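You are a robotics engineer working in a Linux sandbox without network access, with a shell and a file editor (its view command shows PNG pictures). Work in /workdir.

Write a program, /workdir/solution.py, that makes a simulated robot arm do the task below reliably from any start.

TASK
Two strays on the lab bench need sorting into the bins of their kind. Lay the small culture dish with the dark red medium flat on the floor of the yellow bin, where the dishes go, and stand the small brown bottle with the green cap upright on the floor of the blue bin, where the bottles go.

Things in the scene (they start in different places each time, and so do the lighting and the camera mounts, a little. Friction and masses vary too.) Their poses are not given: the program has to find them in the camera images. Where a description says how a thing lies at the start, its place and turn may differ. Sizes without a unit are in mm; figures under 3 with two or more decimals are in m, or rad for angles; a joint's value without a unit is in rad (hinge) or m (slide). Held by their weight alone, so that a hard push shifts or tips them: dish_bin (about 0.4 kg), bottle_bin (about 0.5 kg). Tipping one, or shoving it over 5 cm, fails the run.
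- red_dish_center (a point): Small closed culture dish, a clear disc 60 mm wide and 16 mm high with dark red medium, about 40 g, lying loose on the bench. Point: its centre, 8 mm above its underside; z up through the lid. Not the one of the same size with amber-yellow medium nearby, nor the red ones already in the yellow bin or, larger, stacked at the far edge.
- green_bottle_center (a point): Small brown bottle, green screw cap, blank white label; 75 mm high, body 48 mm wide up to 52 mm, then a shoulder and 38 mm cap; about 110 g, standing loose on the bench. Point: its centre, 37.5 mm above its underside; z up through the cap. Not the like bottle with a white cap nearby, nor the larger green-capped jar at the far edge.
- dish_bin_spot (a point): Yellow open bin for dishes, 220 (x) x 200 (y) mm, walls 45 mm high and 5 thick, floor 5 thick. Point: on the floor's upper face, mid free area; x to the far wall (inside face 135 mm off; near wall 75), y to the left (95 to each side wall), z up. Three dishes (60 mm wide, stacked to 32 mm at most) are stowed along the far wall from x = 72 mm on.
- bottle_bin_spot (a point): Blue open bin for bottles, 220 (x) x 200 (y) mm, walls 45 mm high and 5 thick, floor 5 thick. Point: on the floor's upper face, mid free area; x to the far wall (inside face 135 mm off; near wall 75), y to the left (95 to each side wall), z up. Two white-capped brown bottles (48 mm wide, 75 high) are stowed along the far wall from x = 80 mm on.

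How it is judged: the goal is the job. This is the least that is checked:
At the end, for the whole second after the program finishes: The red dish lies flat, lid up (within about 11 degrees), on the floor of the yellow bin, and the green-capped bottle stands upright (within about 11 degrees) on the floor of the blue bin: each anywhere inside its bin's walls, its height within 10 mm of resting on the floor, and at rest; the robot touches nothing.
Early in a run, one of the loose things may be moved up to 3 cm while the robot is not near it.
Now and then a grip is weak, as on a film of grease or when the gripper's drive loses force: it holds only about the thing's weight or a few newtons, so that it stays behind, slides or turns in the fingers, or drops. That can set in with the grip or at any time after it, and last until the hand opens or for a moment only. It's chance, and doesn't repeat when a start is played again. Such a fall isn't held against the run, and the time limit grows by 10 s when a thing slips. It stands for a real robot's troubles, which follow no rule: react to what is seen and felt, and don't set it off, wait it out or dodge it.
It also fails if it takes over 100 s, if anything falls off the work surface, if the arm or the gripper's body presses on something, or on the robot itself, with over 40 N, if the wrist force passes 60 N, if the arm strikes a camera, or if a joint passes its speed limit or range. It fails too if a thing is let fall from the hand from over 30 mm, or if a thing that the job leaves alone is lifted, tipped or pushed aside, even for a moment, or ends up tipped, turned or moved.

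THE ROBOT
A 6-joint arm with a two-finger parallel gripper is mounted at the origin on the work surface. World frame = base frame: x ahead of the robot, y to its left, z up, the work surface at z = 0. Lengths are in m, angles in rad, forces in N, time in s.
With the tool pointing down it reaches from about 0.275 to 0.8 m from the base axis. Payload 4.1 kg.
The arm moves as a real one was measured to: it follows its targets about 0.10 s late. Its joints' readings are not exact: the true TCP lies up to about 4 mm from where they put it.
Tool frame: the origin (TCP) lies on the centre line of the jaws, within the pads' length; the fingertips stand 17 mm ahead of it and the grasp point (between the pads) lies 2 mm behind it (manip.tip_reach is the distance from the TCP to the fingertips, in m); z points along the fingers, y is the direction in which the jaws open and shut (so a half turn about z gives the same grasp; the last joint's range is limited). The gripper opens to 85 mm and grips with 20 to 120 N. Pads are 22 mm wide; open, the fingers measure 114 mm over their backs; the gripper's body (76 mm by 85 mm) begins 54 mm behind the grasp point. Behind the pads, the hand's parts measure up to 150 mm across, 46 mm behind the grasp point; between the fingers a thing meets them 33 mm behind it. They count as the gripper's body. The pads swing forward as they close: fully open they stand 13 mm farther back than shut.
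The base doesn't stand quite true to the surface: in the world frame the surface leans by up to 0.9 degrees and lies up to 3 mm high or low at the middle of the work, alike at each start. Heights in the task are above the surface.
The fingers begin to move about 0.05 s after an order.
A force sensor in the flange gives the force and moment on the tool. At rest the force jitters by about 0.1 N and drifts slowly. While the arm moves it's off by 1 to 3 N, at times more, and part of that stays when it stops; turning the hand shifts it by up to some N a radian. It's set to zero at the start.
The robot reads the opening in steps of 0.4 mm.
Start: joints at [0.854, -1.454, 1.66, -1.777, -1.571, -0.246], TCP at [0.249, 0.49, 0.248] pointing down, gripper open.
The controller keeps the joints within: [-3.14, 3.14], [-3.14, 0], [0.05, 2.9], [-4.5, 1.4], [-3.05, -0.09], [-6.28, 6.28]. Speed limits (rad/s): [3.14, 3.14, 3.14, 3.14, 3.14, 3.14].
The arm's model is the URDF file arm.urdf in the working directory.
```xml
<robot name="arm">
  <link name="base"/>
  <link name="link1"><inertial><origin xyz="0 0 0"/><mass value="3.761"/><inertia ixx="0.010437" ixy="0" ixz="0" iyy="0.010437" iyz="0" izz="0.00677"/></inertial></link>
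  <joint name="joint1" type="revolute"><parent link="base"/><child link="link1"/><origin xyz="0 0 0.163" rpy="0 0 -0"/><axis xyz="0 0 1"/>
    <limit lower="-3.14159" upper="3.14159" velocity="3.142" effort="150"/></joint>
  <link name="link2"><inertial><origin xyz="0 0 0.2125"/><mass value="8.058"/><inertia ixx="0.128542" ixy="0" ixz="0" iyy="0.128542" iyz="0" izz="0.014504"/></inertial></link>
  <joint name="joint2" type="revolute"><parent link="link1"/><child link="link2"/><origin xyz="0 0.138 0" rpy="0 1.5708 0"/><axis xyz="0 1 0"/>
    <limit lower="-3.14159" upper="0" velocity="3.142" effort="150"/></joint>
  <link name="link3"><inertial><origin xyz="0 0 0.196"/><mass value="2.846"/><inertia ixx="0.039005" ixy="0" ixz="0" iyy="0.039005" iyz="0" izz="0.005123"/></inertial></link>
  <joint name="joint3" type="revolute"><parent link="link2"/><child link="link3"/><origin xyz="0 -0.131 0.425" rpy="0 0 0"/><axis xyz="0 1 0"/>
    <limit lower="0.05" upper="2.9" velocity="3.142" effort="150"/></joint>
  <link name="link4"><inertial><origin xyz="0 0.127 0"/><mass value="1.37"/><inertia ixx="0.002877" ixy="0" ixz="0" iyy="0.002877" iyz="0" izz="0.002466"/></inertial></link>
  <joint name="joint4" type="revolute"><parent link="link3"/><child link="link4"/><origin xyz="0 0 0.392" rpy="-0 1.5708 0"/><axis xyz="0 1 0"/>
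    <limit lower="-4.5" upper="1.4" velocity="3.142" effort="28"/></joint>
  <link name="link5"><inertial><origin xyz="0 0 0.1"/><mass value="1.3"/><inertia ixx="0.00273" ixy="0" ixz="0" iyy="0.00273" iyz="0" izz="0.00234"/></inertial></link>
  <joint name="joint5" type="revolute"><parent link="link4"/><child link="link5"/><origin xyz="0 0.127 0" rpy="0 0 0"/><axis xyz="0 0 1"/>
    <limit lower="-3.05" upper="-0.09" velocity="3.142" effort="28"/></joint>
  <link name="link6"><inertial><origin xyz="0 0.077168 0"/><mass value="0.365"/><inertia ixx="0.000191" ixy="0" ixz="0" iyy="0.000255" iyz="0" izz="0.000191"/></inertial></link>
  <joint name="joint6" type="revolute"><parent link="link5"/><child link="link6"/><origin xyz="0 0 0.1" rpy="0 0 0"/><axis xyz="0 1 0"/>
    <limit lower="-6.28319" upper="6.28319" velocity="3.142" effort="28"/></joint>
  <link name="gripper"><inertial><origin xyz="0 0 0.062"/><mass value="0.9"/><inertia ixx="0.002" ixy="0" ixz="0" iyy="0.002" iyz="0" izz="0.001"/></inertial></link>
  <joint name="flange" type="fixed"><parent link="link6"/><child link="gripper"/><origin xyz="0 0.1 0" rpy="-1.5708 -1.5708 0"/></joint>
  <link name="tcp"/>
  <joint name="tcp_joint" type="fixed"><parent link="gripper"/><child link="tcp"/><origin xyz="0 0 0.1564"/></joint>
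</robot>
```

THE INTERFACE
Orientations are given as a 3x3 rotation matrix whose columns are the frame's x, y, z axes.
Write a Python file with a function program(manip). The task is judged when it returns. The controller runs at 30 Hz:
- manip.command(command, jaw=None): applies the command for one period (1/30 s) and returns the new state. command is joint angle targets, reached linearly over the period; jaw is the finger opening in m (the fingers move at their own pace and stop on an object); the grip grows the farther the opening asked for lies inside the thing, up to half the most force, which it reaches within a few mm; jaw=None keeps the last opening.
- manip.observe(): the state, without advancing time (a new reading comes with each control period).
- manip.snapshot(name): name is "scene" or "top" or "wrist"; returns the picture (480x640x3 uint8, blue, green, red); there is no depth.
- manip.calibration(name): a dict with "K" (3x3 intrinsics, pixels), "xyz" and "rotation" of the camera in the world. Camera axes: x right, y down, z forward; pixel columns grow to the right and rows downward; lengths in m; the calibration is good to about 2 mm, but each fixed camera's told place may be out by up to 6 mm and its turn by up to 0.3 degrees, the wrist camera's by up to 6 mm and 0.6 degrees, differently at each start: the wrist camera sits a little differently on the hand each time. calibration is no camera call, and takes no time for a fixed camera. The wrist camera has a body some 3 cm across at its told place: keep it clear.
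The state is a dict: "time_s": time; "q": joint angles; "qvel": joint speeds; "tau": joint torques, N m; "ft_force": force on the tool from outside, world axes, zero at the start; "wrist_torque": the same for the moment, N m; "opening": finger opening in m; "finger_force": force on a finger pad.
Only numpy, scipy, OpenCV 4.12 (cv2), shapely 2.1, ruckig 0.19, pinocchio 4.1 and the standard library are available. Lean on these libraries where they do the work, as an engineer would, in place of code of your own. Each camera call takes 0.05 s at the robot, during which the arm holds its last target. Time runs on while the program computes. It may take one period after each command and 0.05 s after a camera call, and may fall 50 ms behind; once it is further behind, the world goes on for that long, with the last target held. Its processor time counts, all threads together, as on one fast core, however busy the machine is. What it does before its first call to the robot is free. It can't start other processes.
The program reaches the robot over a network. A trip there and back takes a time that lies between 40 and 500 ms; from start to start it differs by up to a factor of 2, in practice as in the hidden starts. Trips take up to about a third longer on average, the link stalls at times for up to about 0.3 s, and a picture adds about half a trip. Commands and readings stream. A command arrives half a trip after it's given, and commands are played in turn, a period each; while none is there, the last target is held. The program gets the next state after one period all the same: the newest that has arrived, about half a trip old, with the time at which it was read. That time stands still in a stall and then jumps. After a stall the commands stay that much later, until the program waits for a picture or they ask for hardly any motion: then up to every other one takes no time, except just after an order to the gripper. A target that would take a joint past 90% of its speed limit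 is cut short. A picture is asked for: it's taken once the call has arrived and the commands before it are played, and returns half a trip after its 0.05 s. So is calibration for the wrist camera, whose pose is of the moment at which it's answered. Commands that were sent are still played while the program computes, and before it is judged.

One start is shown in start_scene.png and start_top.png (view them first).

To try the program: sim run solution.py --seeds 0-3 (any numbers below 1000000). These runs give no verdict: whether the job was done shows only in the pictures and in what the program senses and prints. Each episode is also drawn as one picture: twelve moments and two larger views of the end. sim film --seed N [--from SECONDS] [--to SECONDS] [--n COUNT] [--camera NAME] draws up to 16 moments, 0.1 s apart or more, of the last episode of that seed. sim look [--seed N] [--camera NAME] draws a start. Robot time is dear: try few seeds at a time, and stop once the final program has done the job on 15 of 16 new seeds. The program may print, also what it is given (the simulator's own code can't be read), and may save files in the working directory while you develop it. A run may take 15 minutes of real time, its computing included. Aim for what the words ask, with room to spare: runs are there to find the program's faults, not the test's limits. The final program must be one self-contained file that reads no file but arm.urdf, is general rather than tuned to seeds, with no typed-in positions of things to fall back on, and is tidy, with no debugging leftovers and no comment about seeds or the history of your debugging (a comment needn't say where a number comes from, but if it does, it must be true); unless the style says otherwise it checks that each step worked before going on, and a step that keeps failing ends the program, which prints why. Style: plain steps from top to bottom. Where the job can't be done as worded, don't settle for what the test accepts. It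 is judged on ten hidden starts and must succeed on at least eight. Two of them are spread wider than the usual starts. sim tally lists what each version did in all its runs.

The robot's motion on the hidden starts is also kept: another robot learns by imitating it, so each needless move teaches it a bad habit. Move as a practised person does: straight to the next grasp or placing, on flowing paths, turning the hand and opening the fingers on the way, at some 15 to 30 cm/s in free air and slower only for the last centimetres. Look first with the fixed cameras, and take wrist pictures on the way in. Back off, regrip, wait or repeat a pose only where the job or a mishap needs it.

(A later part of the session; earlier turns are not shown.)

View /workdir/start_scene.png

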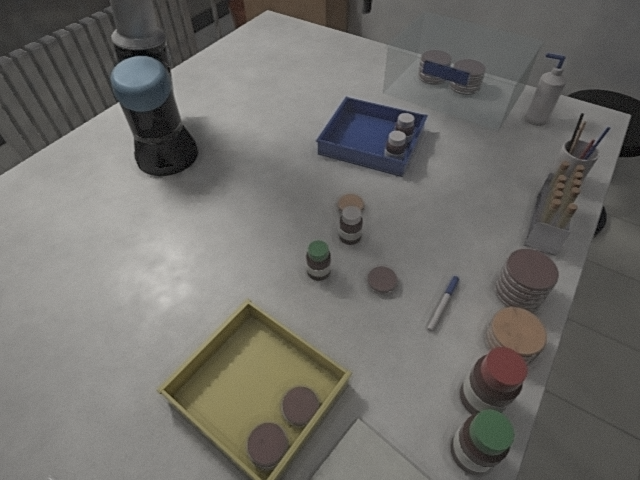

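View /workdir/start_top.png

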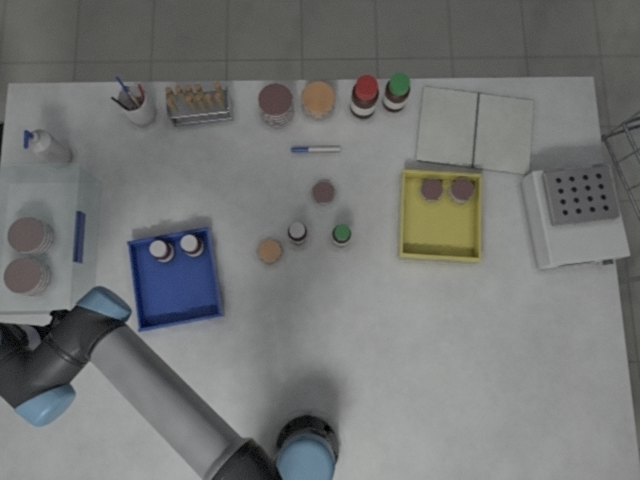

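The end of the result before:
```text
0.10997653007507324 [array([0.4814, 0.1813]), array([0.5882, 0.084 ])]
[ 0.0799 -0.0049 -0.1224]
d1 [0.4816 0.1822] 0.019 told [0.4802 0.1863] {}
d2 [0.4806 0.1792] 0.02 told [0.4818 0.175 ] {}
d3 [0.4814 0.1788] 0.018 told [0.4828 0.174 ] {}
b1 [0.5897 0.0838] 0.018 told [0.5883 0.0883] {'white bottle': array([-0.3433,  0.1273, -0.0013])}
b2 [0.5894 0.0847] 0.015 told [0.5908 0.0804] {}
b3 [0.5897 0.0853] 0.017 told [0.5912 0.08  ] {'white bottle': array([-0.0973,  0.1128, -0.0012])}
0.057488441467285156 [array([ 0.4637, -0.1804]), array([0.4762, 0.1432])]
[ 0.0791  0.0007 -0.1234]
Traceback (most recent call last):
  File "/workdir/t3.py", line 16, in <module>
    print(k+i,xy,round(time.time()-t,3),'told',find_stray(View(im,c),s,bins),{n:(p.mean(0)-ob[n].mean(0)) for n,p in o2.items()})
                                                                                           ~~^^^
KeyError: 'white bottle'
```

```bash
cd /workdir; cat > t4.py <<'E'
from solution import *
import pickle,glob
c=pickle.load(open('data/exp0.pkl','rb'))['top'][1];R=[]
V=[View(cv2.imread(f'data/top_{s}.png'),c) for s in (11,19,21,30)]
D=pickle.load(open('data/exp0.pkl','rb'));V+=[View(*D['b1'][:2])]
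for view in V:
    grid = np.dstack(np.meshgrid(np.arange(.275, .83, 0.002), np.arange(-.25, .35, 0.002)))
    radius = np.hypot(*np.mgrid[-12:13, -12:13]) * 0.002
    ring = np.float32(np.abs(radius - 0.0215) < 0.002)
    whiteness = view.light - 3 * np.abs(view.colour["blue"])
    cap = cv2.erode(view.sample(whiteness, grid, 0.075), np.uint8(radius < 0.012))
    shoulder = cv2.filter2D(view.sample(view.light, grid, 0.054), -1, ring / ring.sum())
    brown = cv2.filter2D(view.sample(view.colour["red"], grid, 0.054), -1, ring / ring.sum())
    R.append(np.hstack([np.exp(view.sample(view.light,grid,.075)),(cap-shoulder)*400,brown*2000+50]))
cv2.imwrite('m1.png',np.vstack(R).clip(0,255).astype('uint8'))
E
python3 t4.py
```

View /workdir/m1.png

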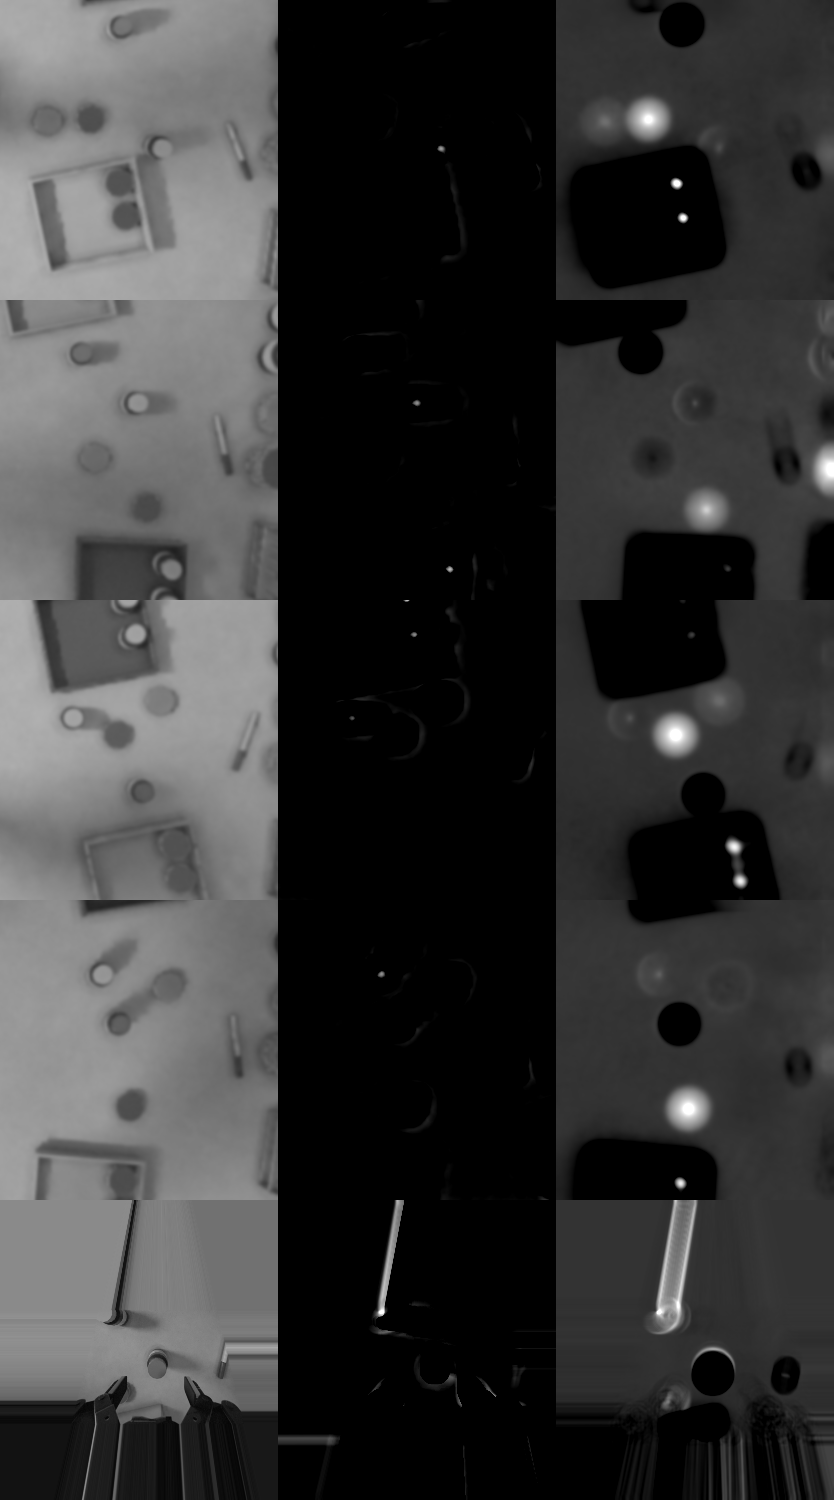

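```bash
cd /workdir; python3 - <<'E'
s=open('solution.py').read()
a=s.index("def find_white_bottle");b=s.index("def find_pen")
s=s[:a]+'''def find_white_bottle(view, region):
    """Look for a bright colourless cap over a shoulder that is dark most of the way round."""
    x0, y0, x1, y1 = region.bounds
    grid = np.dstack(np.meshgrid(np.arange(x0 - 0.024, x1 + 0.024, 0.002),
                                 np.arange(y0 - 0.024, y1 + 0.024, 0.002)))
    radius = np.hypot(*np.mgrid[-12:13, -12:13]) * 0.002
    whiteness = view.light - 3 * np.abs(view.colour["blue"])
    cap = cv2.erode(view.sample(whiteness, grid, 0.075), np.uint8(radius < 0.011))
    shoulder = median_filter(view.sample(view.light, grid, 0.056), footprint=np.abs(radius - 0.0222) < 0.0005)
    score = cap - shoulder
    candidates = grid[score > 0.25][np.argsort(-score[score > 0.25])]
    return next((xy for xy in candidates if inside(region, xy)), None)


'''+s[b:]
s=s.replace("import gaussian_filter1d","import gaussian_filter1d, median_filter")
s=s.replace("self.light = green","self.light = cv2.log(np.float32(image[..., 1]) + 4)")
s=s.replace("r + np.minimum(b, 0)","r + 1.6 * np.minimum(b, 0)")
s=s.replace("borderMode=cv2.BORDER_REPLICATE","borderValue=float(np.median(channel[::16, ::16]))")
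a=s.index("def note_lookalikes");b=s.index("def open_bench")
s=s[:a]+'''def note_lookalikes(view, region, obstacles):
    """Enter the amber dish and the white-capped bottle as obstacles, or follow a small shift of theirs."""
    def find_amber_dish(view, area):
        return find_disc(view, "amber", 0.055, 0.009, lambda xy: inside(area, xy))

    for name, find, width, height in (("amber dish", find_amber_dish, 0.060, 0.016),
                                      ("white bottle", find_white_bottle, 0.046, 0.075)):
        area = region & disc(obstacles[name].mean(axis=0)[:2], 0.09) if name in obstacles else region
        xy = None if area.is_empty else find(view, area)
        if xy is not None:
            obstacles[name] = rim(disc(xy, width), height)


'''+s[b:]
open('solution.py','w').write(s)
t=open('t3.py').read()
t=t.replace("from solution import *","""exec(open('solution.py').read().replace("    candidates = grid","    sc=score*shapely.contains_xy(region,grid[...,0],grid[...,1]);g=grid.reshape(-1,2)[sc.argmax()];print('   white',sc.max().round(2),(sc*(np.linalg.norm(grid-g,axis=2)>.02)).max().round(2),end=' ')\\n    candidates = grid"))""").replace("o2={}","o2=dict(ob)").replace("in o2.items()}","in o2.items() if p is not ob[n]}")
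open('t3.py','w').write(t)
E
python3 t3.py
```

View /workdir/m0.png

```text
   white 0.46 0.1 0.10560107231140137 [array([0.4814, 0.1813]), array([0.5882, 0.084 ])]
[ 0.0799 -0.0049 -0.1224]
   white -0.0 -0.0 d1 [0.4816 0.1822] 0.012 told [0.4802 0.1863] {}
   white -0.0 -0.0 d2 [0.4806 0.1792] 0.012 told [0.4818 0.175 ] {}
   white -0.0 -0.0 d3 [0.4814 0.1788] 0.009 told [0.4828 0.174 ] {}
   white 0.02 -0.0 b1 [0.5897 0.0838] 0.013 told [0.5883 0.0883] {}
   white 2.03 1.73 b2 [0.5894 0.0847] 0.012 told [0.5908 0.0804] {'white bottle': array([-0.0319, -0.013 ,  0.0001])}
   white -0.0 -0.0 b3 [0.5897 0.0853] 0.011 told [0.5912 0.08  ] {}
   white 0.42 0.02 0.10387754440307617 [array([ 0.4636, -0.1802]), array([0.4762, 0.1432])]
[ 0.0791  0.0007 -0.1234]
   white 1.31 1.16 d1 [ 0.4596 -0.2063] 0.013 told [ 0.4638 -0.2037] {'white bottle': array([-0.0099,  0.017 , -0.0002])}
   white 0.67 0.11 d2 [ 0.4586 -0.2098] 0.012 told [ 0.4543 -0.2129] {'white bottle': array([ 0.0061, -0.007 ,  0.0001])}
   white -0.0 -0.0 d3 [ 0.4586 -0.2107] 0.009 told [ 0.4544 -0.2141] {}
b1 [0.4834 0.1378] 0.009 told [0.4877 0.1408] {'amber dish': array([ 0.0089, -0.0065,  0.0001])}
b2 [0.4829 0.1384] 0.007 told [0.4787 0.1352] {'amber dish': array([ 0.0095, -0.007 ,  0.0001])}
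b3 [0.4829 0.1388] 0.009 told [0.4787 0.1351] {}
top [(array([ 0.4938, -0.3748]), np.float64(0.23)), (array([0.4757, 0.3997]), np.float64(-0.05))]
   white 0.42 0.02 [array([ 0.4636, -0.1802]), array([0.4762, 0.1432])]
scene [(array([ 0.5013, -0.3834]), np.float64(0.22)), None]
[array([ 0.4697, -0.1877]), array([0.4867, 0.129 ])]
top [(array([0.516 , 0.3438]), np.float64(-0.24)), (array([ 0.5465, -0.2995]), np.float64(0.11))]
   white 0.46 0.1 [array([0.4814, 0.1813]), array([0.5882, 0.084 ])]
scene [(array([0.5089, 0.3488]), np.float64(-0.24)), (array([ 0.5418, -0.2946]), np.float64(0.12))]
[array([0.4764, 0.1863]), array([0.5875, 0.086 ])]
   white 0.48 0.03 data/top_10.png set()
   white 0.61 0.04 data/top_11.png set()
   white 0.54 0.08 data/top_12.png set()
   white 0.48 0.06 data/top_13.png {'pen'}
   white 0.56 0.04 data/top_14.png set()
   white 0.41 0.09 data/top_15.png set()
   white 0.48 0.05 data/top_16.png set()
   white 0.37 0.11 data/top_17.png {'pen'}
   white 0.51 0.08 data/top_18.png set()
   white 0.45 0.06 data/top_19.png set()
   white 0.54 0.04 data/top_20.png set()
   white 0.35 0.13 data/top_21.png set()
   white 0.53 0.08 data/top_22.png set()
   white 0.67 0.03 data/top_23.png set()
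   white 0.51 0.06 data/top_24.png set()
   white 0.46 0.01 data/top_25.png set()
   white 0.54 0.03 data/top_26.png set()
   white 0.54 0.14 data/top_27.png set()
   white 0.37 0.12 data/top_28.png set()
   white 0.56 0.06 data/top_29.png set()
   white 0.62 0.04 data/top_30.png set()
   white 0.45 0.05 data/top_31.png set()
   white 0.48 0.03 data/top_32.png set()
   white 0.48 0.1 data/top_33.png set()
```

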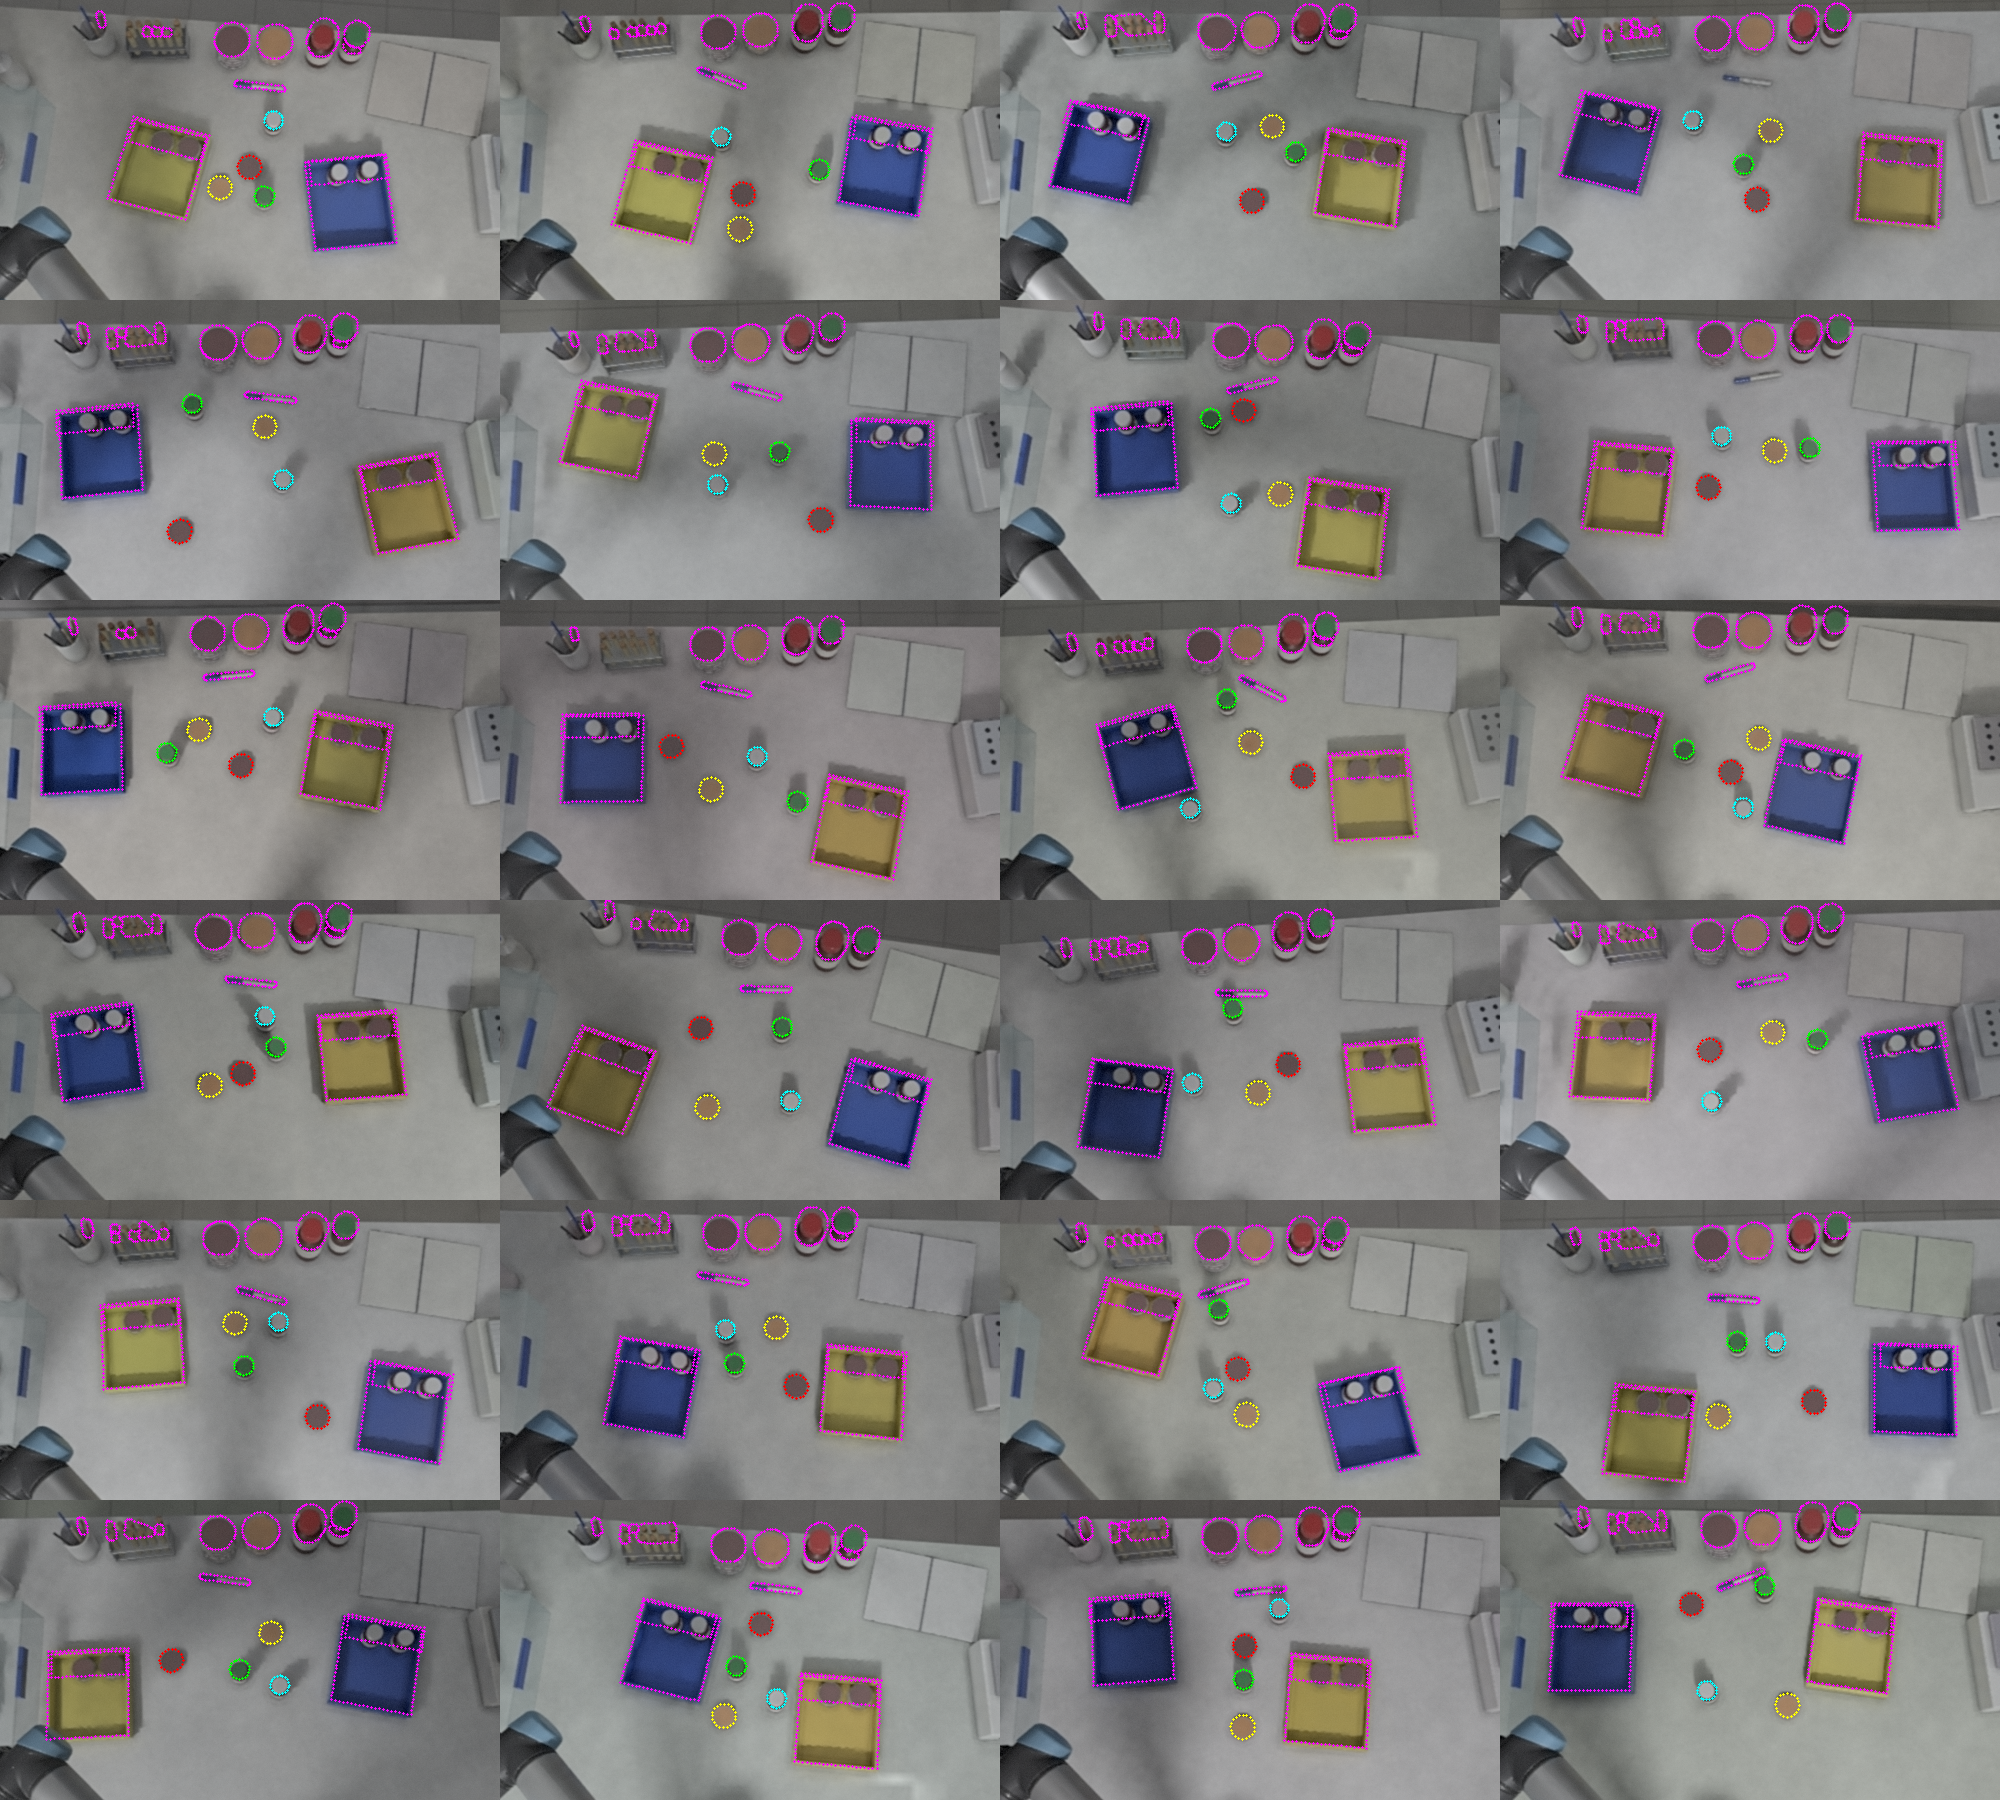

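```bash
cd /workdir; python3 - <<'E'
s=open('solution.py').read()
s=s.replace('view.blobs("blue", 0.2)','view.blobs("blue", 0.11)').replace("cap.area < 0.0012","cap.area < 0.0015")
s=s.replace('''        return View(image, {"K": self.K, "xyz": camera.translation, "rotation": camera.rotation})
''','''        view = View(image, {"K": self.K, "xyz": camera.translation, "rotation": camera.rotation})
        view.light[FINGER_ROW:] = np.median(view.light[::8, ::8])   # fingers aren't brown glass
        return view
''').replace("TRIES = 4\n","FINGER_ROW = 290        # the fingers show below this row of a wrist picture\nTRIES = 4\n")
open('solution.py','w').write(s)
E
cat > t5.py <<'E'
from solution import *
import pickle,glob,time
class M:
    def __init__(s,d):s.d=d
    def snapshot(s,n):return s.d[n][0]
    def calibration(s,n):return s.d[n][1]
c=pickle.load(open('data/exp0.pkl','rb'))['top'][1]
for f in sorted(glob.glob('data/top*')):
    try: st,bins,ob=survey(M({'top':(cv2.imread(f),c)}))
    except KeyError: print(f,'FAIL');continue
    p=np.array([.249,.49,.248,1.1,0]);o=[];t=time.time()
    for s in in_best_order(st,p,ob):
        p,r=roomy_pose(s.xy,bench_z(s.xy)+s.grip_height,p[3],hand_boxes(s),points_of(ob,s))
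        g,r2=roomy_pose(s.bin.spot,bench_z(s.bin.spot)+.005+s.grip_height,p[3],hand_boxes(s,1),points_of(ob,s),.022)
        A=arch(p,g,hand_boxes(s,1),points_of(ob,s))
        o.append(f'{s.colour} yaw {np.degrees(p[3]):.0f} room {r*1e3:.0f} -> {np.degrees(g[3]):.0f} {r2*1e3:.0f} top {A[:,2].max():.3f}');p=g;note_stray(s,s.bin.spot,ob)
    print(f,o,{'pen','amber dish','white bottle'}-set(ob) or '',round(time.time()-t,2))
E
python3 t5.py
cat > dbg_tail.py <<'E'

# ---- development harness
import pickle
_prog=program;LOG=[];PICS=[]
def _wrap(name):
    f=globals()[name]
    def g(arm,stray,*a,**k):
        xy=stray.xy;n=len(LOG);r=f(arm,stray,*a,**k);s=arm.state
        F=max([np.linalg.norm(x[0]['ft_force']) for x in LOG[n:]]+[0])
        print(f"{s['time_s']:.1f} {name} {stray.colour} {r} d={np.round((stray.xy-xy)*1e3)} z={1e3*(arm.pose[2]-bench_z(arm.pose)):.1f} yaw={np.degrees(arm.pose[3]):.0f} op={s['opening']*1e3:.1f} ff={s['finger_force']:.1f} Fmax={F:.0f}")
        return r
    globals()[name]=g
for n in('locate','grasp','touch_down','release','seen_in_bin'):_wrap(n)
class Spy:
    def __init__(s,m):s.m=m
    def __getattr__(s,n):return getattr(s.m,n)
    def command(s,q,j):
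        r=s.m.command(q,j);LOG.append((r,q,j));return r
    def snapshot(s,n):
        r=s.m.snapshot(n);PICS.append((n,r,len(LOG)));return r
_V=View.__init__;VIEWS=[]
def _vi(s,im,c):VIEWS.append((im,{k:np.array(v) for k,v in c.items()}));_V(s,im,c)
View.__init__=_vi
def program(m):
    try:_prog(Spy(m))
    finally:
        f='data/run_%d.pkl'%(abs(m.calibration('top')['xyz'][0])*1e8%1e5);pickle.dump((LOG,PICS,VIEWS),open(f,'wb'));print(f)
E
cat solution.py dbg_tail.py > dbg.py; sim run dbg.py --seeds 0-3
```

```text
data/top_10.png ['green yaw 63 room 38 -> 38 22 top 0.157', 'red yaw -17 room 30 -> -17 27 top 0.100']  0.01
data/top_11.png ['red yaw 33 room 29 -> 23 23 top 0.100', 'green yaw 58 room 32 -> 18 25 top 0.128']  0.01
data/top_12.png ['red yaw 63 room 55 -> 28 22 top 0.095', 'green yaw 38 room 30 -> 18 24 top 0.160']  0.01
data/top_13.png ['green yaw 63 room 32 -> 18 23 top 0.130', 'red yaw 18 room 116 -> 18 27 top 0.096']  0.01
data/top_14.png ['green yaw 63 room 40 -> 38 22 top 0.160', 'red yaw 38 room 86 -> 38 28 top 0.096']  0.01
data/top_15.png ['green yaw 63 room 80 -> 28 23 top 0.128', 'red yaw -17 room 32 -> -17 27 top 0.129']  0.01
data/top_16.png ['green yaw 63 room 30 -> 38 22 top 0.161', 'red yaw 178 room 32 -> 178 27 top 0.095']  0.01
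data/top_17.png ['red yaw 43 room 32 -> 28 25 top 0.099', 'green yaw 43 room 30 -> 33 22 top 0.169']  0.01
data/top_18.png ['green yaw 63 room 37 -> 33 25 top 0.130', 'red yaw 33 room 39 -> 23 24 top 0.095']  0.01
data/top_19.png ['red yaw 78 room 32 -> 23 23 top 0.125', 'green yaw 53 room 32 -> 33 22 top 0.131']  0.01
data/top_20.png ['green yaw 38 room 31 -> 38 32 top 0.162', 'red yaw 78 room 30 -> 38 24 top 0.096']  0.01
data/top_21.png ['green yaw 63 room 58 -> 18 23 top 0.126', 'red yaw 18 room 34 -> 18 26 top 0.099']  0.01
data/top_22.png ['red yaw 108 room 32 -> 148 22 top 0.125', 'green yaw 173 room 31 -> 173 35 top 0.130']  0.01
data/top_23.png ['red yaw 63 room 60 -> 18 22 top 0.098', 'green yaw 18 room 78 -> 13 24 top 0.168']  0.01
data/top_24.png ['green yaw 28 room 30 -> 23 23 top 0.161', 'red yaw 3 room 33 -> 3 28 top 0.096']  0.01
data/top_25.png ['red yaw 63 room 50 -> 33 24 top 0.099', 'green yaw 33 room 50 -> 33 30 top 0.169']  0.01
data/top_26.png ['green yaw 63 room 43 -> 18 25 top 0.128', 'red yaw 18 room 32 -> 18 26 top 0.099']  0.01
data/top_27.png ['green yaw 48 room 31 -> 23 22 top 0.162', 'red yaw 73 room 32 -> 28 24 top 0.095']  0.01
data/top_28.png ['green yaw 63 room 30 -> 43 23 top 0.167', 'red yaw -42 room 24 -> -42 27 top 0.119']  0.01
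data/top_29.png ['green yaw 63 room 36 -> 28 23 top 0.159', 'red yaw 28 room 69 -> 28 25 top 0.100']  0.01
data/top_30.png ['red yaw 63 room 50 -> 38 24 top 0.098', 'green yaw 38 room 40 -> 18 25 top 0.158']  0.01
data/top_31.png ['green yaw 63 room 47 -> 18 22 top 0.132', 'red yaw 18 room 31 -> 18 26 top 0.115']  0.01
data/top_32.png ['red yaw 8 room 33 -> 8 26 top 0.124', 'green yaw 8 room 54 -> 8 45 top 0.131']  0.01
data/top_33.png ['red yaw 68 room 33 -> 28 23 top 0.105', 'green yaw 28 room 43 -> 28 26 top 0.160']  0.01
seed 0: ran (17.15 s, 0.09 s of it while the program computed)
  peaks (forces smoothed over 0.04 s; joint_speed as a share of its limit): {'wrist_N': 6.41, 'joint_speed': 0.43}
  printed:
    3.4 locate red True d=[-1. -2.] z=115.9 yaw=63 op=85.0 ff=0.0 Fmax=1
    5.3 grasp red True d=[0. 0.] z=16.0 yaw=63 op=59.0 ff=23.8 Fmax=14
    7.3 touch_down red True d=[0. 0.] z=20.8 yaw=23 op=59.4 ff=8.9 Fmax=7
    7.4 release red None d=[0. 0.] z=20.8 yaw=23 op=59.4 ff=8.9 Fmax=7
    9.4 locate green True d=[2. 1.] z=114.9 yaw=23 op=85.0 ff=0.0 Fmax=5
    11.2 grasp green True d=[0. 0.] z=48.0 yaw=23 op=46.7 ff=33.1 Fmax=6
    13.9 touch_down green True d=[0. 0.] z=53.0 yaw=23 op=47.5 ff=12.8 Fmax=7
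    14.0 release green None d=[0. 0.] z=53.0 yaw=23 op=47.5 ff=12.6 Fmax=7
    14.8 seen_in_bin red True d=[0. 0.] z=110.8 yaw=23 op=68.2 ff=0.0 Fmax=0
    15.3 seen_in_bin green True d=[0. 0.] z=110.8 yaw=23 op=68.2 ff=0.0 Fmax=4
    Done: both strays are in their bins.
    data/run_9823.pkl
seed 1: ran (18.31 s, 0.1 s of it while the program computed)
  peaks (forces smoothed over 0.04 s; joint_speed as a share of its limit): {'wrist_N': 9.02, 'joint_speed': 0.35}
  printed:
    3.6 locate green True d=[ 7. -5.] z=115.5 yaw=63 op=85.0 ff=0.0 Fmax=1
    5.3 grasp green True d=[0. 0.] z=48.0 yaw=63 op=47.1 ff=32.4 Fmax=11
    7.5 touch_down green True d=[0. 0.] z=53.0 yaw=28 op=47.5 ff=15.4 Fmax=11
    7.6 release green None d=[0. 0.] z=53.0 yaw=28 op=47.5 ff=15.3 Fmax=11
    10.7 locate red True d=[ -6. -29.] z=112.1 yaw=58 op=85.0 ff=0.0 Fmax=1
    12.9 grasp red True d=[0. 0.] z=16.0 yaw=78 op=59.0 ff=23.9 Fmax=16
    14.8 touch_down red True d=[0. 0.] z=20.8 yaw=48 op=59.4 ff=9.0 Fmax=8
    15.0 release red None d=[0. 0.] z=20.8 yaw=48 op=59.4 ff=8.9 Fmax=7
    15.9 seen_in_bin green True d=[0. 0.] z=110.0 yaw=48 op=80.0 ff=0.0 Fmax=0
    16.5 seen_in_bin red True d=[0. 0.] z=110.0 yaw=48 op=80.0 ff=0.0 Fmax=1
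    Done: both strays are in their bins.
    data/run_39398.pkl
seed 2: ran (18.92 s, 0.11 s of it while the program computed)
  peaks (forces smoothed over 0.04 s; joint_speed as a share of its limit): {'wrist_N': 8.31, 'joint_speed': 0.34}
  printed:
    4.1 locate red True d=[-1. -4.] z=114.1 yaw=118 op=85.0 ff=0.0 Fmax=2
    6.1 grasp red True d=[0. 0.] z=16.0 yaw=118 op=58.6 ff=32.1 Fmax=16
    8.8 touch_down red True d=[0. 0.] z=20.9 yaw=133 op=59.4 ff=9.0 Fmax=8
    8.9 release red None d=[0. 0.] z=20.9 yaw=133 op=59.4 ff=8.8 Fmax=7
    11.1 locate green True d=[ 9. 26.] z=113.9 yaw=133 op=85.0 ff=0.0 Fmax=2
    13.0 grasp green True d=[0. 0.] z=48.0 yaw=133 op=47.1 ff=26.3 Fmax=14
    15.6 touch_down green True d=[0. 0.] z=53.0 yaw=138 op=47.5 ff=15.0 Fmax=5
    15.7 release green None d=[0. 0.] z=53.0 yaw=138 op=47.5 ff=15.0 Fmax=9
    16.5 seen_in_bin red True d=[0. 0.] z=110.0 yaw=138 op=68.2 ff=0.0 Fmax=0
    17.1 seen_in_bin green True d=[0. 0.] z=110.0 yaw=138 op=68.2 ff=0.0 Fmax=2
    Done: both strays are in their bins.
    data/run_21782.pkl
seed 3: ran (19.44 s, 0.09 s of it while the program computed)
  peaks (forces smoothed over 0.04 s; joint_speed as a share of its limit): {'wrist_N': 7.59, 'joint_speed': 0.4}
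  printed:
    4.3 locate green True d=[4. 5.] z=115.2 yaw=78 op=85.0 ff=0.0 Fmax=2
    6.3 grasp green True d=[0. 0.] z=48.0 yaw=78 op=46.7 ff=34.3 Fmax=9
    8.9 touch_down green True d=[0. 0.] z=52.8 yaw=18 op=47.5 ff=12.2 Fmax=6
    9.0 release green None d=[0. 0.] z=52.8 yaw=18 op=47.5 ff=12.1 Fmax=6
    10.7 locate red True d=[-21.   3.] z=115.3 yaw=53 op=85.0 ff=0.0 Fmax=2
    12.8 grasp red True d=[0. 0.] z=16.0 yaw=53 op=58.6 ff=28.9 Fmax=9
    15.8 touch_down red True d=[0. 0.] z=20.8 yaw=38 op=59.4 ff=9.0 Fmax=7
    15.9 release red None d=[0. 0.] z=20.8 yaw=38 op=59.4 ff=8.9 Fmax=7
    16.9 seen_in_bin green True d=[0. 0.] z=110.4 yaw=38 op=80.0 ff=0.0 Fmax=0
    17.5 seen_in_bin red True d=[0. 0.] z=110.4 yaw=38 op=80.0 ff=0.0 Fmax=1
    Done: both strays are in their bins.
    data/run_23811.pkl
seed 0 drawn, picture: /workdir/pics/film_9_0.png
seed 1 drawn, picture: /workdir/pics/film_9_1.png
seed 2 drawn, picture: /workdir/pics/film_9_2.png
seed 3 drawn, picture: /workdir/pics/film_9_3.png
4 run
```

View /workdir/pics/film_9_1.png

```bash
cd /workdir; cat > t6.py <<'E'
from solution import *
import pickle,sys
L,P,V=pickle.load(open(sys.argv[1],'rb'));pp=None
for i,(s,q,j) in enumerate(L):
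    p=tcp_frame(q).translation
    if pp is not None and int(sys.argv[2])<=i<int(sys.argv[3]) and i%int(sys.argv[4])==0:print(i,f"{s['time_s']:.2f}",(p*1e3).round(),f"v={np.linalg.norm(p-pp)*30:.2f} j={j*1e3:.1f} z={tcp_frame(s['q']).translation[2]*1e3:.1f} op={s['opening']*1e3:.1f} ff={s['finger_force']:.1f}",s['ft_force'].round(1))
    pp=p
E
python3 t6.py data/run_9823.pkl 55 330 3
```

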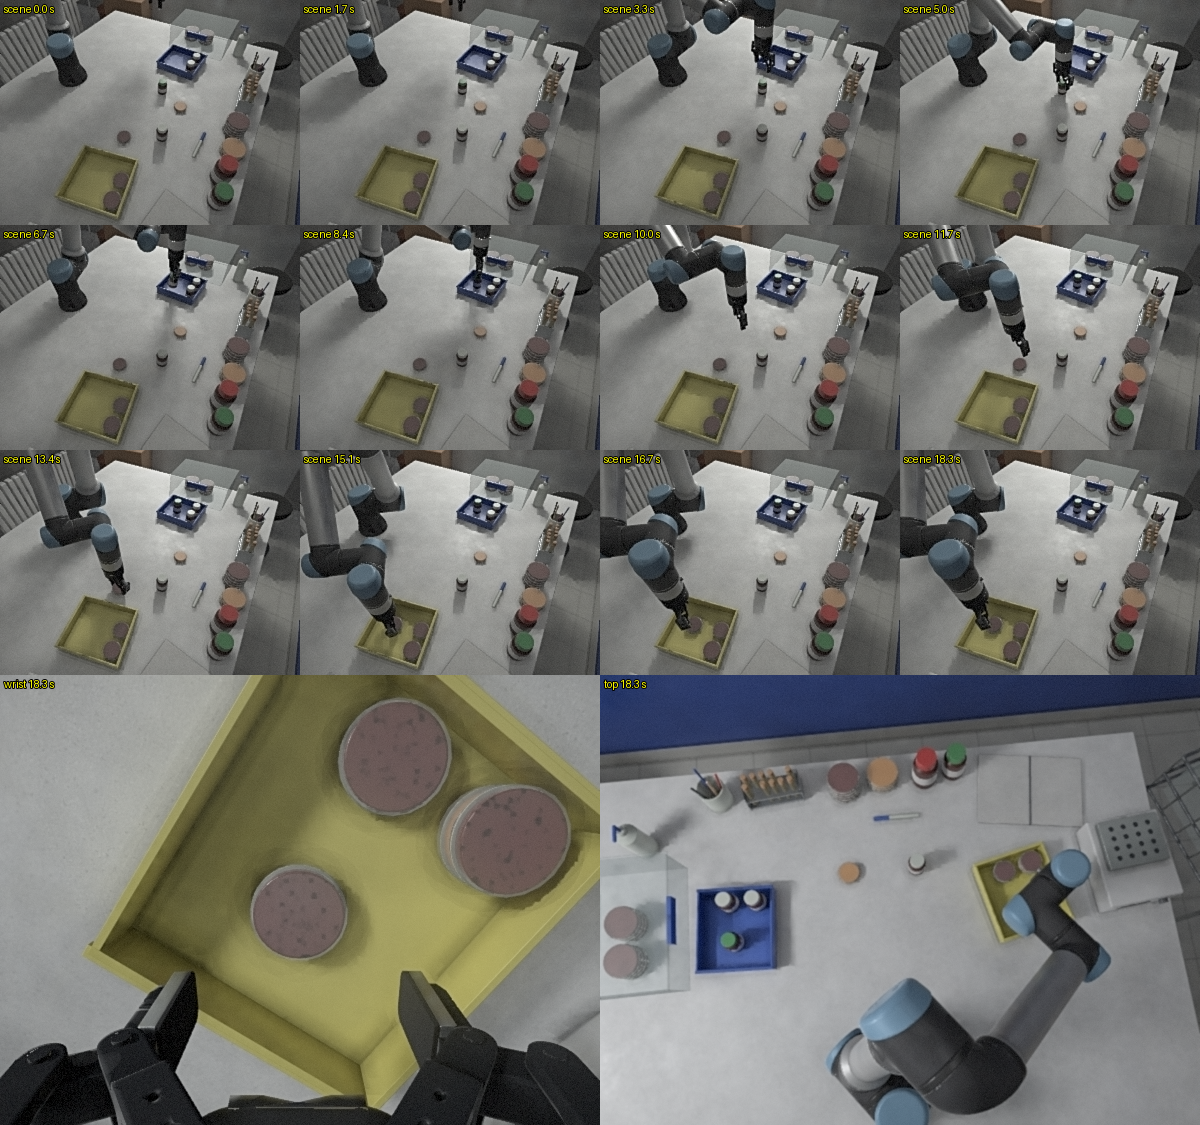

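```text
57 2.95 [481. 182. 133.] v=0.14 j=85.0 z=196.8 op=85.0 ff=0.0 [ 0.7 -0.2  1.1]
60 3.05 [481. 181. 122.] v=0.09 j=85.0 z=174.6 op=85.0 ff=0.0 [ 0.5 -1.4  0.6]
63 3.15 [481. 181. 117.] v=0.04 j=85.0 z=154.0 op=85.0 ff=0.0 [ 0.5 -0.1 -1.1]
66 3.25 [481. 181. 115.] v=0.01 j=85.0 z=137.3 op=85.0 ff=0.0 [ 0.2 -0.4  0.1]
69 3.35 [481. 181. 115.] v=0.00 j=85.0 z=125.3 op=85.0 ff=0.0 [-0.4 -0.9 -0. ]
72 3.85 [481. 181. 115.] v=0.00 j=80.0 z=115.0 op=85.0 ff=0.0 [-0.6  0.3 -0.1]
75 3.95 [481. 180. 113.] v=0.04 j=80.0 z=115.0 op=85.0 ff=0.0 [-0.3  0.3 -0.2]
78 4.05 [480. 180. 105.] v=0.11 j=80.0 z=115.0 op=85.0 ff=0.0 [-0.4  0.1 -0.4]
81 4.15 [480. 180.  90.] v=0.16 j=80.0 z=114.9 op=80.4 ff=0.0 [-0.7  0.7  0. ]
84 4.25 [480. 180.  72.] v=0.18 j=80.0 z=113.2 op=80.0 ff=0.0 [ 0.2 -0.1  1.1]
87 4.35 [480. 180.  54.] v=0.18 j=80.0 z=106.9 op=80.0 ff=0.0 [-0.3 -0.7  0.3]
90 4.45 [480. 180.  38.] v=0.15 j=80.0 z=94.3 op=80.0 ff=0.0 [ 0.3  0.5 -0. ]
93 4.55 [480. 180.  25.] v=0.11 j=80.0 z=77.5 op=80.0 ff=0.0 [ 0.6  1.2 -0.4]
96 4.65 [480. 180.  18.] v=0.06 j=80.0 z=59.7 op=80.0 ff=0.0 [ 0.5  0.1 -0.4]
99 4.75 [480. 180.  15.] v=0.01 j=80.0 z=42.7 op=80.0 ff=0.0 [-0.4 -1.1  0.3]
102 4.85 [480. 180.  15.] v=0.00 j=80.0 z=29.1 op=80.0 ff=0.0 [ 0.  -0.8 -0.9]
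105 4.95 [480. 180.  15.] v=0.00 j=58.0 z=20.3 op=80.0 ff=0.0 [ 0.1  0.4 -0.8]
108 5.05 [480. 180.  15.] v=0.00 j=58.0 z=16.2 op=80.0 ff=0.0 [-0.3 -0.1 -0.1]
111 5.15 [480. 180.  15.] v=0.00 j=58.0 z=15.2 op=79.3 ff=0.0 [-0.6 -0.  -0.1]
114 5.25 [480. 180.  15.] v=0.00 j=58.0 z=15.1 op=66.3 ff=0.0 [-0.6 -0.6  0.2]
117 5.35 [480. 180.  15.] v=0.01 j=58.0 z=15.4 op=58.6 ff=33.1 [-0.9  0.3  5.8]
120 5.45 [480. 180.  18.] v=0.04 j=58.0 z=15.4 op=58.6 ff=33.3 [-0.8  0.1  5.1]
123 5.55 [480. 180.  26.] v=0.11 j=58.0 z=15.4 op=58.6 ff=33.3 [-0.7 -0.2  5.4]
126 5.65 [480. 181.  42.] v=0.19 j=58.0 z=15.5 op=58.6 ff=33.2 [-0.3  0.3  0.9]
129 5.75 [480. 186.  64.] v=0.24 j=58.0 z=16.9 op=58.6 ff=33.3 [ 0.1 -0.2 -1.1]
132 5.85 [481. 201.  84.] v=0.24 j=58.0 z=23.4 op=58.6 ff=33.3 [ 0.1 -0.1 -2.1]
135 5.94 [482. 222.  92.] v=0.23 j=58.0 z=35.6 op=58.6 ff=33.3 [ 0.8 -0.3 -1.6]
138 6.05 [483. 245.  93.] v=0.23 j=58.0 z=57.3 op=58.6 ff=33.3 [-0.1 -1.  -0.7]
141 6.15 [484. 268.  93.] v=0.23 j=58.0 z=77.7 op=58.6 ff=33.3 [ 0.  -0.8  1.1]
144 6.25 [485. 291.  91.] v=0.23 j=58.0 z=89.7 op=58.6 ff=33.3 [-0.3 -1.   1. ]
147 6.35 [485. 314.  86.] v=0.23 j=58.0 z=93.0 op=58.6 ff=33.3 [ 0.6 -1.1  0.8]
150 6.45 [486. 333.  75.] v=0.22 j=58.0 z=93.2 op=58.6 ff=33.3 [ 1.5 -0.3 -0.7]
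153 6.55 [487. 346.  58.] v=0.20 j=58.0 z=92.0 op=58.6 ff=33.3 [ 0.6 -2.4 -0.6]
156 6.64 [487. 350.  42.] v=0.16 j=58.0 z=88.1 op=58.6 ff=33.3 [ 3.1 -1.7  0.4]
159 6.75 [487. 351.  29.] v=0.11 j=59.5 z=78.1 op=58.6 ff=33.3 [ 3.3 -1.3  0.7]
162 6.85 [487. 351.  22.] v=0.06 j=59.5 z=63.4 op=58.6 ff=33.3 [ 4.7 -1.1  1. ]
165 6.95 [487. 351.  19.] v=0.02 j=59.5 z=46.8 op=59.0 ff=21.5 [ 2.8 -1.5  0.1]
168 7.05 [487. 351.  18.] v=0.00 j=59.5 z=33.0 op=59.4 ff=8.5 [ 3.4 -2.5 -0.2]
171 7.15 [487. 351.  18.] v=0.00 j=59.5 z=23.8 op=59.4 ff=8.5 [ 3.5 -1.8 -0.3]
174 7.25 [487. 351.  18.] v=0.00 j=59.5 z=19.4 op=59.4 ff=8.5 [ 3.5 -2.  -1.7]
177 7.35 [487. 351.  18.] v=0.00 j=80.0 z=18.7 op=59.4 ff=8.9 [ 2.8 -2.1  6. ]
180 7.44 [487. 351.  18.] v=0.00 j=80.0 z=18.7 op=59.4 ff=8.9 [ 2.3 -2.7  5.2]
183 7.55 [487. 351.  19.] v=0.02 j=80.0 z=18.7 op=59.4 ff=8.9 [ 2.3 -2.7  5.5]
186 7.65 [487. 351.  25.] v=0.08 j=80.0 z=18.4 op=64.3 ff=0.0 [ 3.5 -2.4 -0.1]
189 7.75 [487. 351.  39.] v=0.16 j=85.0 z=18.2 op=77.7 ff=0.0 [ 3.6 -1.9 -0.6]
192 7.85 [488. 347.  60.] v=0.23 j=85.0 z=19.0 op=80.0 ff=0.0 [ 3.9 -2.  -0.6]
195 7.94 [493. 334.  82.] v=0.27 j=85.0 z=22.8 op=80.0 ff=0.0 [ 3.2 -1.7 -0.9]
198 8.05 [501. 313.  97.] v=0.28 j=85.0 z=34.6 op=84.3 ff=0.0 [ 3.4 -1.  -2. ]
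201 8.15 [510. 289. 107.] v=0.28 j=85.0 z=53.1 op=85.0 ff=0.0 [ 2.1 -1.7 -1. ]
204 8.25 [520. 263. 112.] v=0.28 j=85.0 z=74.9 op=85.0 ff=0.0 [ 3.2 -1.6  0.4]
207 8.35 [530. 237. 114.] v=0.28 j=85.0 z=92.8 op=85.0 ff=0.0 [ 2.2 -2.6  1.3]
210 8.45 [540. 211. 115.] v=0.28 j=85.0 z=104.1 op=85.0 ff=0.0 [ 2.2 -1.5  1.1]
213 8.55 [550. 185. 115.] v=0.28 j=85.0 z=110.6 op=85.0 ff=0.0 [ 3.4 -2.2 -0.2]
216 8.65 [560. 159. 115.] v=0.27 j=85.0 z=113.7 op=85.0 ff=0.0 [ 3.3 -4.1 -1.1]
219 8.75 [569. 135. 115.] v=0.24 j=85.0 z=114.9 op=85.0 ff=0.0 [ 4.6 -1.3  0.1]
222 8.85 [576. 116. 115.] v=0.19 j=85.0 z=115.0 op=85.0 ff=0.0 [ 2.4 -1.2 -1.2]
225 8.95 [582. 101. 115.] v=0.14 j=85.0 z=115.0 op=85.0 ff=0.0 [ 1.4 -3.1 -0.7]
228 9.05 [586.  91. 115.] v=0.09 j=85.0 z=115.0 op=85.0 ff=0.0 [ 2.5 -3.2  0.1]
231 9.15 [588.  86. 115.] v=0.04 j=85.0 z=115.0 op=85.0 ff=0.0 [ 4.2 -2.2  0.3]
234 9.25 [588.  84. 115.] v=0.01 j=85.0 z=115.0 op=85.0 ff=0.0 [ 3.7 -2.4  0.2]
237 9.34 [588.  84. 115.] v=0.00 j=85.0 z=115.0 op=85.0 ff=0.0 [ 4.4 -2.  -0.4]
240 9.86 [588.  84. 115.] v=0.00 j=68.0 z=115.0 op=85.0 ff=0.0 [ 2.8 -2.1 -0.4]
243 9.96 [589.  84. 113.] v=0.04 j=68.0 z=115.0 op=85.0 ff=0.0 [ 3.5 -2.3  0. ]
246 10.06 [590.  85. 105.] v=0.11 j=68.0 z=115.0 op=85.0 ff=0.0 [ 3.8 -1.8 -0. ]
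249 10.16 [590.  85.  90.] v=0.16 j=68.0 z=114.9 op=79.3 ff=0.0 [ 3.4 -1.8  0. ]
252 10.26 [590.  85.  74.] v=0.16 j=68.0 z=113.5 op=68.2 ff=0.0 [ 2.7 -2.   0.3]
255 10.36 [590.  85.  61.] v=0.12 j=68.0 z=107.1 op=68.2 ff=0.0 [ 3.5 -2.9  1. ]
258 10.46 [590.  85.  52.] v=0.07 j=68.0 z=94.7 op=68.2 ff=0.0 [ 3.8 -1.7 -0.1]
261 10.56 [590.  85.  49.] v=0.02 j=68.0 z=79.1 op=68.2 ff=0.0 [ 3.8 -2.   0.3]
264 10.66 [590.  85.  48.] v=0.00 j=68.0 z=64.9 op=68.2 ff=0.0 [ 4.6 -3.1  0. ]
267 10.76 [590.  85.  48.] v=0.00 j=46.0 z=54.9 op=68.2 ff=0.0 [ 2.6 -2.7  0.2]
270 10.86 [590.  85.  48.] v=0.00 j=46.0 z=49.8 op=68.2 ff=0.0 [ 3.2 -2.1 -0.2]
273 10.96 [590.  85.  48.] v=0.00 j=46.0 z=48.2 op=68.2 ff=0.0 [ 3.6 -1.9 -0.5]
276 11.06 [590.  85.  48.] v=0.00 j=46.0 z=48.1 op=58.6 ff=0.0 [ 3.7 -2.3 -0.4]
279 11.16 [590.  85.  48.] v=0.00 j=46.0 z=48.4 op=46.7 ff=33.1 [ 2.6 -1.6  4.3]
282 11.26 [590.  85.  49.] v=0.02 j=46.0 z=48.4 op=46.7 ff=35.2 [ 2.8 -2.2  3.5]
285 11.36 [590.  85.  55.] v=0.08 j=46.0 z=48.5 op=46.7 ff=35.2 [ 2.7 -1.7  3.3]
288 11.45 [590.  84.  69.] v=0.16 j=46.0 z=48.5 op=46.7 ff=35.2 [ 2.9 -1.8  2.8]
291 11.56 [589.  80.  90.] v=0.23 j=46.0 z=49.0 op=46.7 ff=35.1 [ 3.2 -2.1 -1.6]
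294 11.66 [587.  68. 113.] v=0.27 j=46.0 z=53.3 op=46.7 ff=35.1 [ 3.6 -2.5 -1.7]
297 11.76 [583.  49. 133.] v=0.28 j=46.0 z=64.5 op=46.7 ff=35.1 [ 3.4 -2.3 -1.8]
300 11.85 [579.  25. 146.] v=0.28 j=46.0 z=81.3 op=46.7 ff=35.1 [ 3.  -2.  -1.5]
303 11.95 [574.  -1. 155.] v=0.28 j=46.0 z=103.9 op=46.7 ff=35.1 [ 5.6 -1.7 -2. ]
306 12.05 [569. -28. 159.] v=0.28 j=46.0 z=125.1 op=46.7 ff=35.1 [ 3.5 -0.6 -1.8]
309 12.16 [564. -55. 162.] v=0.28 j=46.0 z=142.1 op=46.7 ff=35.1 [ 3.6 -0.9 -1.5]
312 12.26 [558. -83. 162.] v=0.28 j=46.0 z=152.1 op=46.7 ff=35.1 [ 3.3 -0.  -0.9]
315 12.36 [ 553. -110.  162.] v=0.28 j=46.0 z=158.0 op=46.7 ff=35.1 [ 4.4 -0.8 -1.8]
318 12.46 [ 548. -138.  162.] v=0.28 j=46.0 z=161.0 op=46.7 ff=35.1 [ 2.3 -1.  -0.2]
321 12.56 [ 543. -165.  162.] v=0.28 j=46.0 z=162.0 op=46.7 ff=35.1 [ 3.4 -0.2 -1.2]
324 12.66 [ 537. -193.  160.] v=0.28 j=46.0 z=162.1 op=46.7 ff=35.1 [ 3.9 -2.3 -0.6]
327 12.76 [ 532. -220.  155.] v=0.28 j=46.0 z=162.1 op=46.7 ff=35.1 [ 3.  -1.8 -0.6]
```

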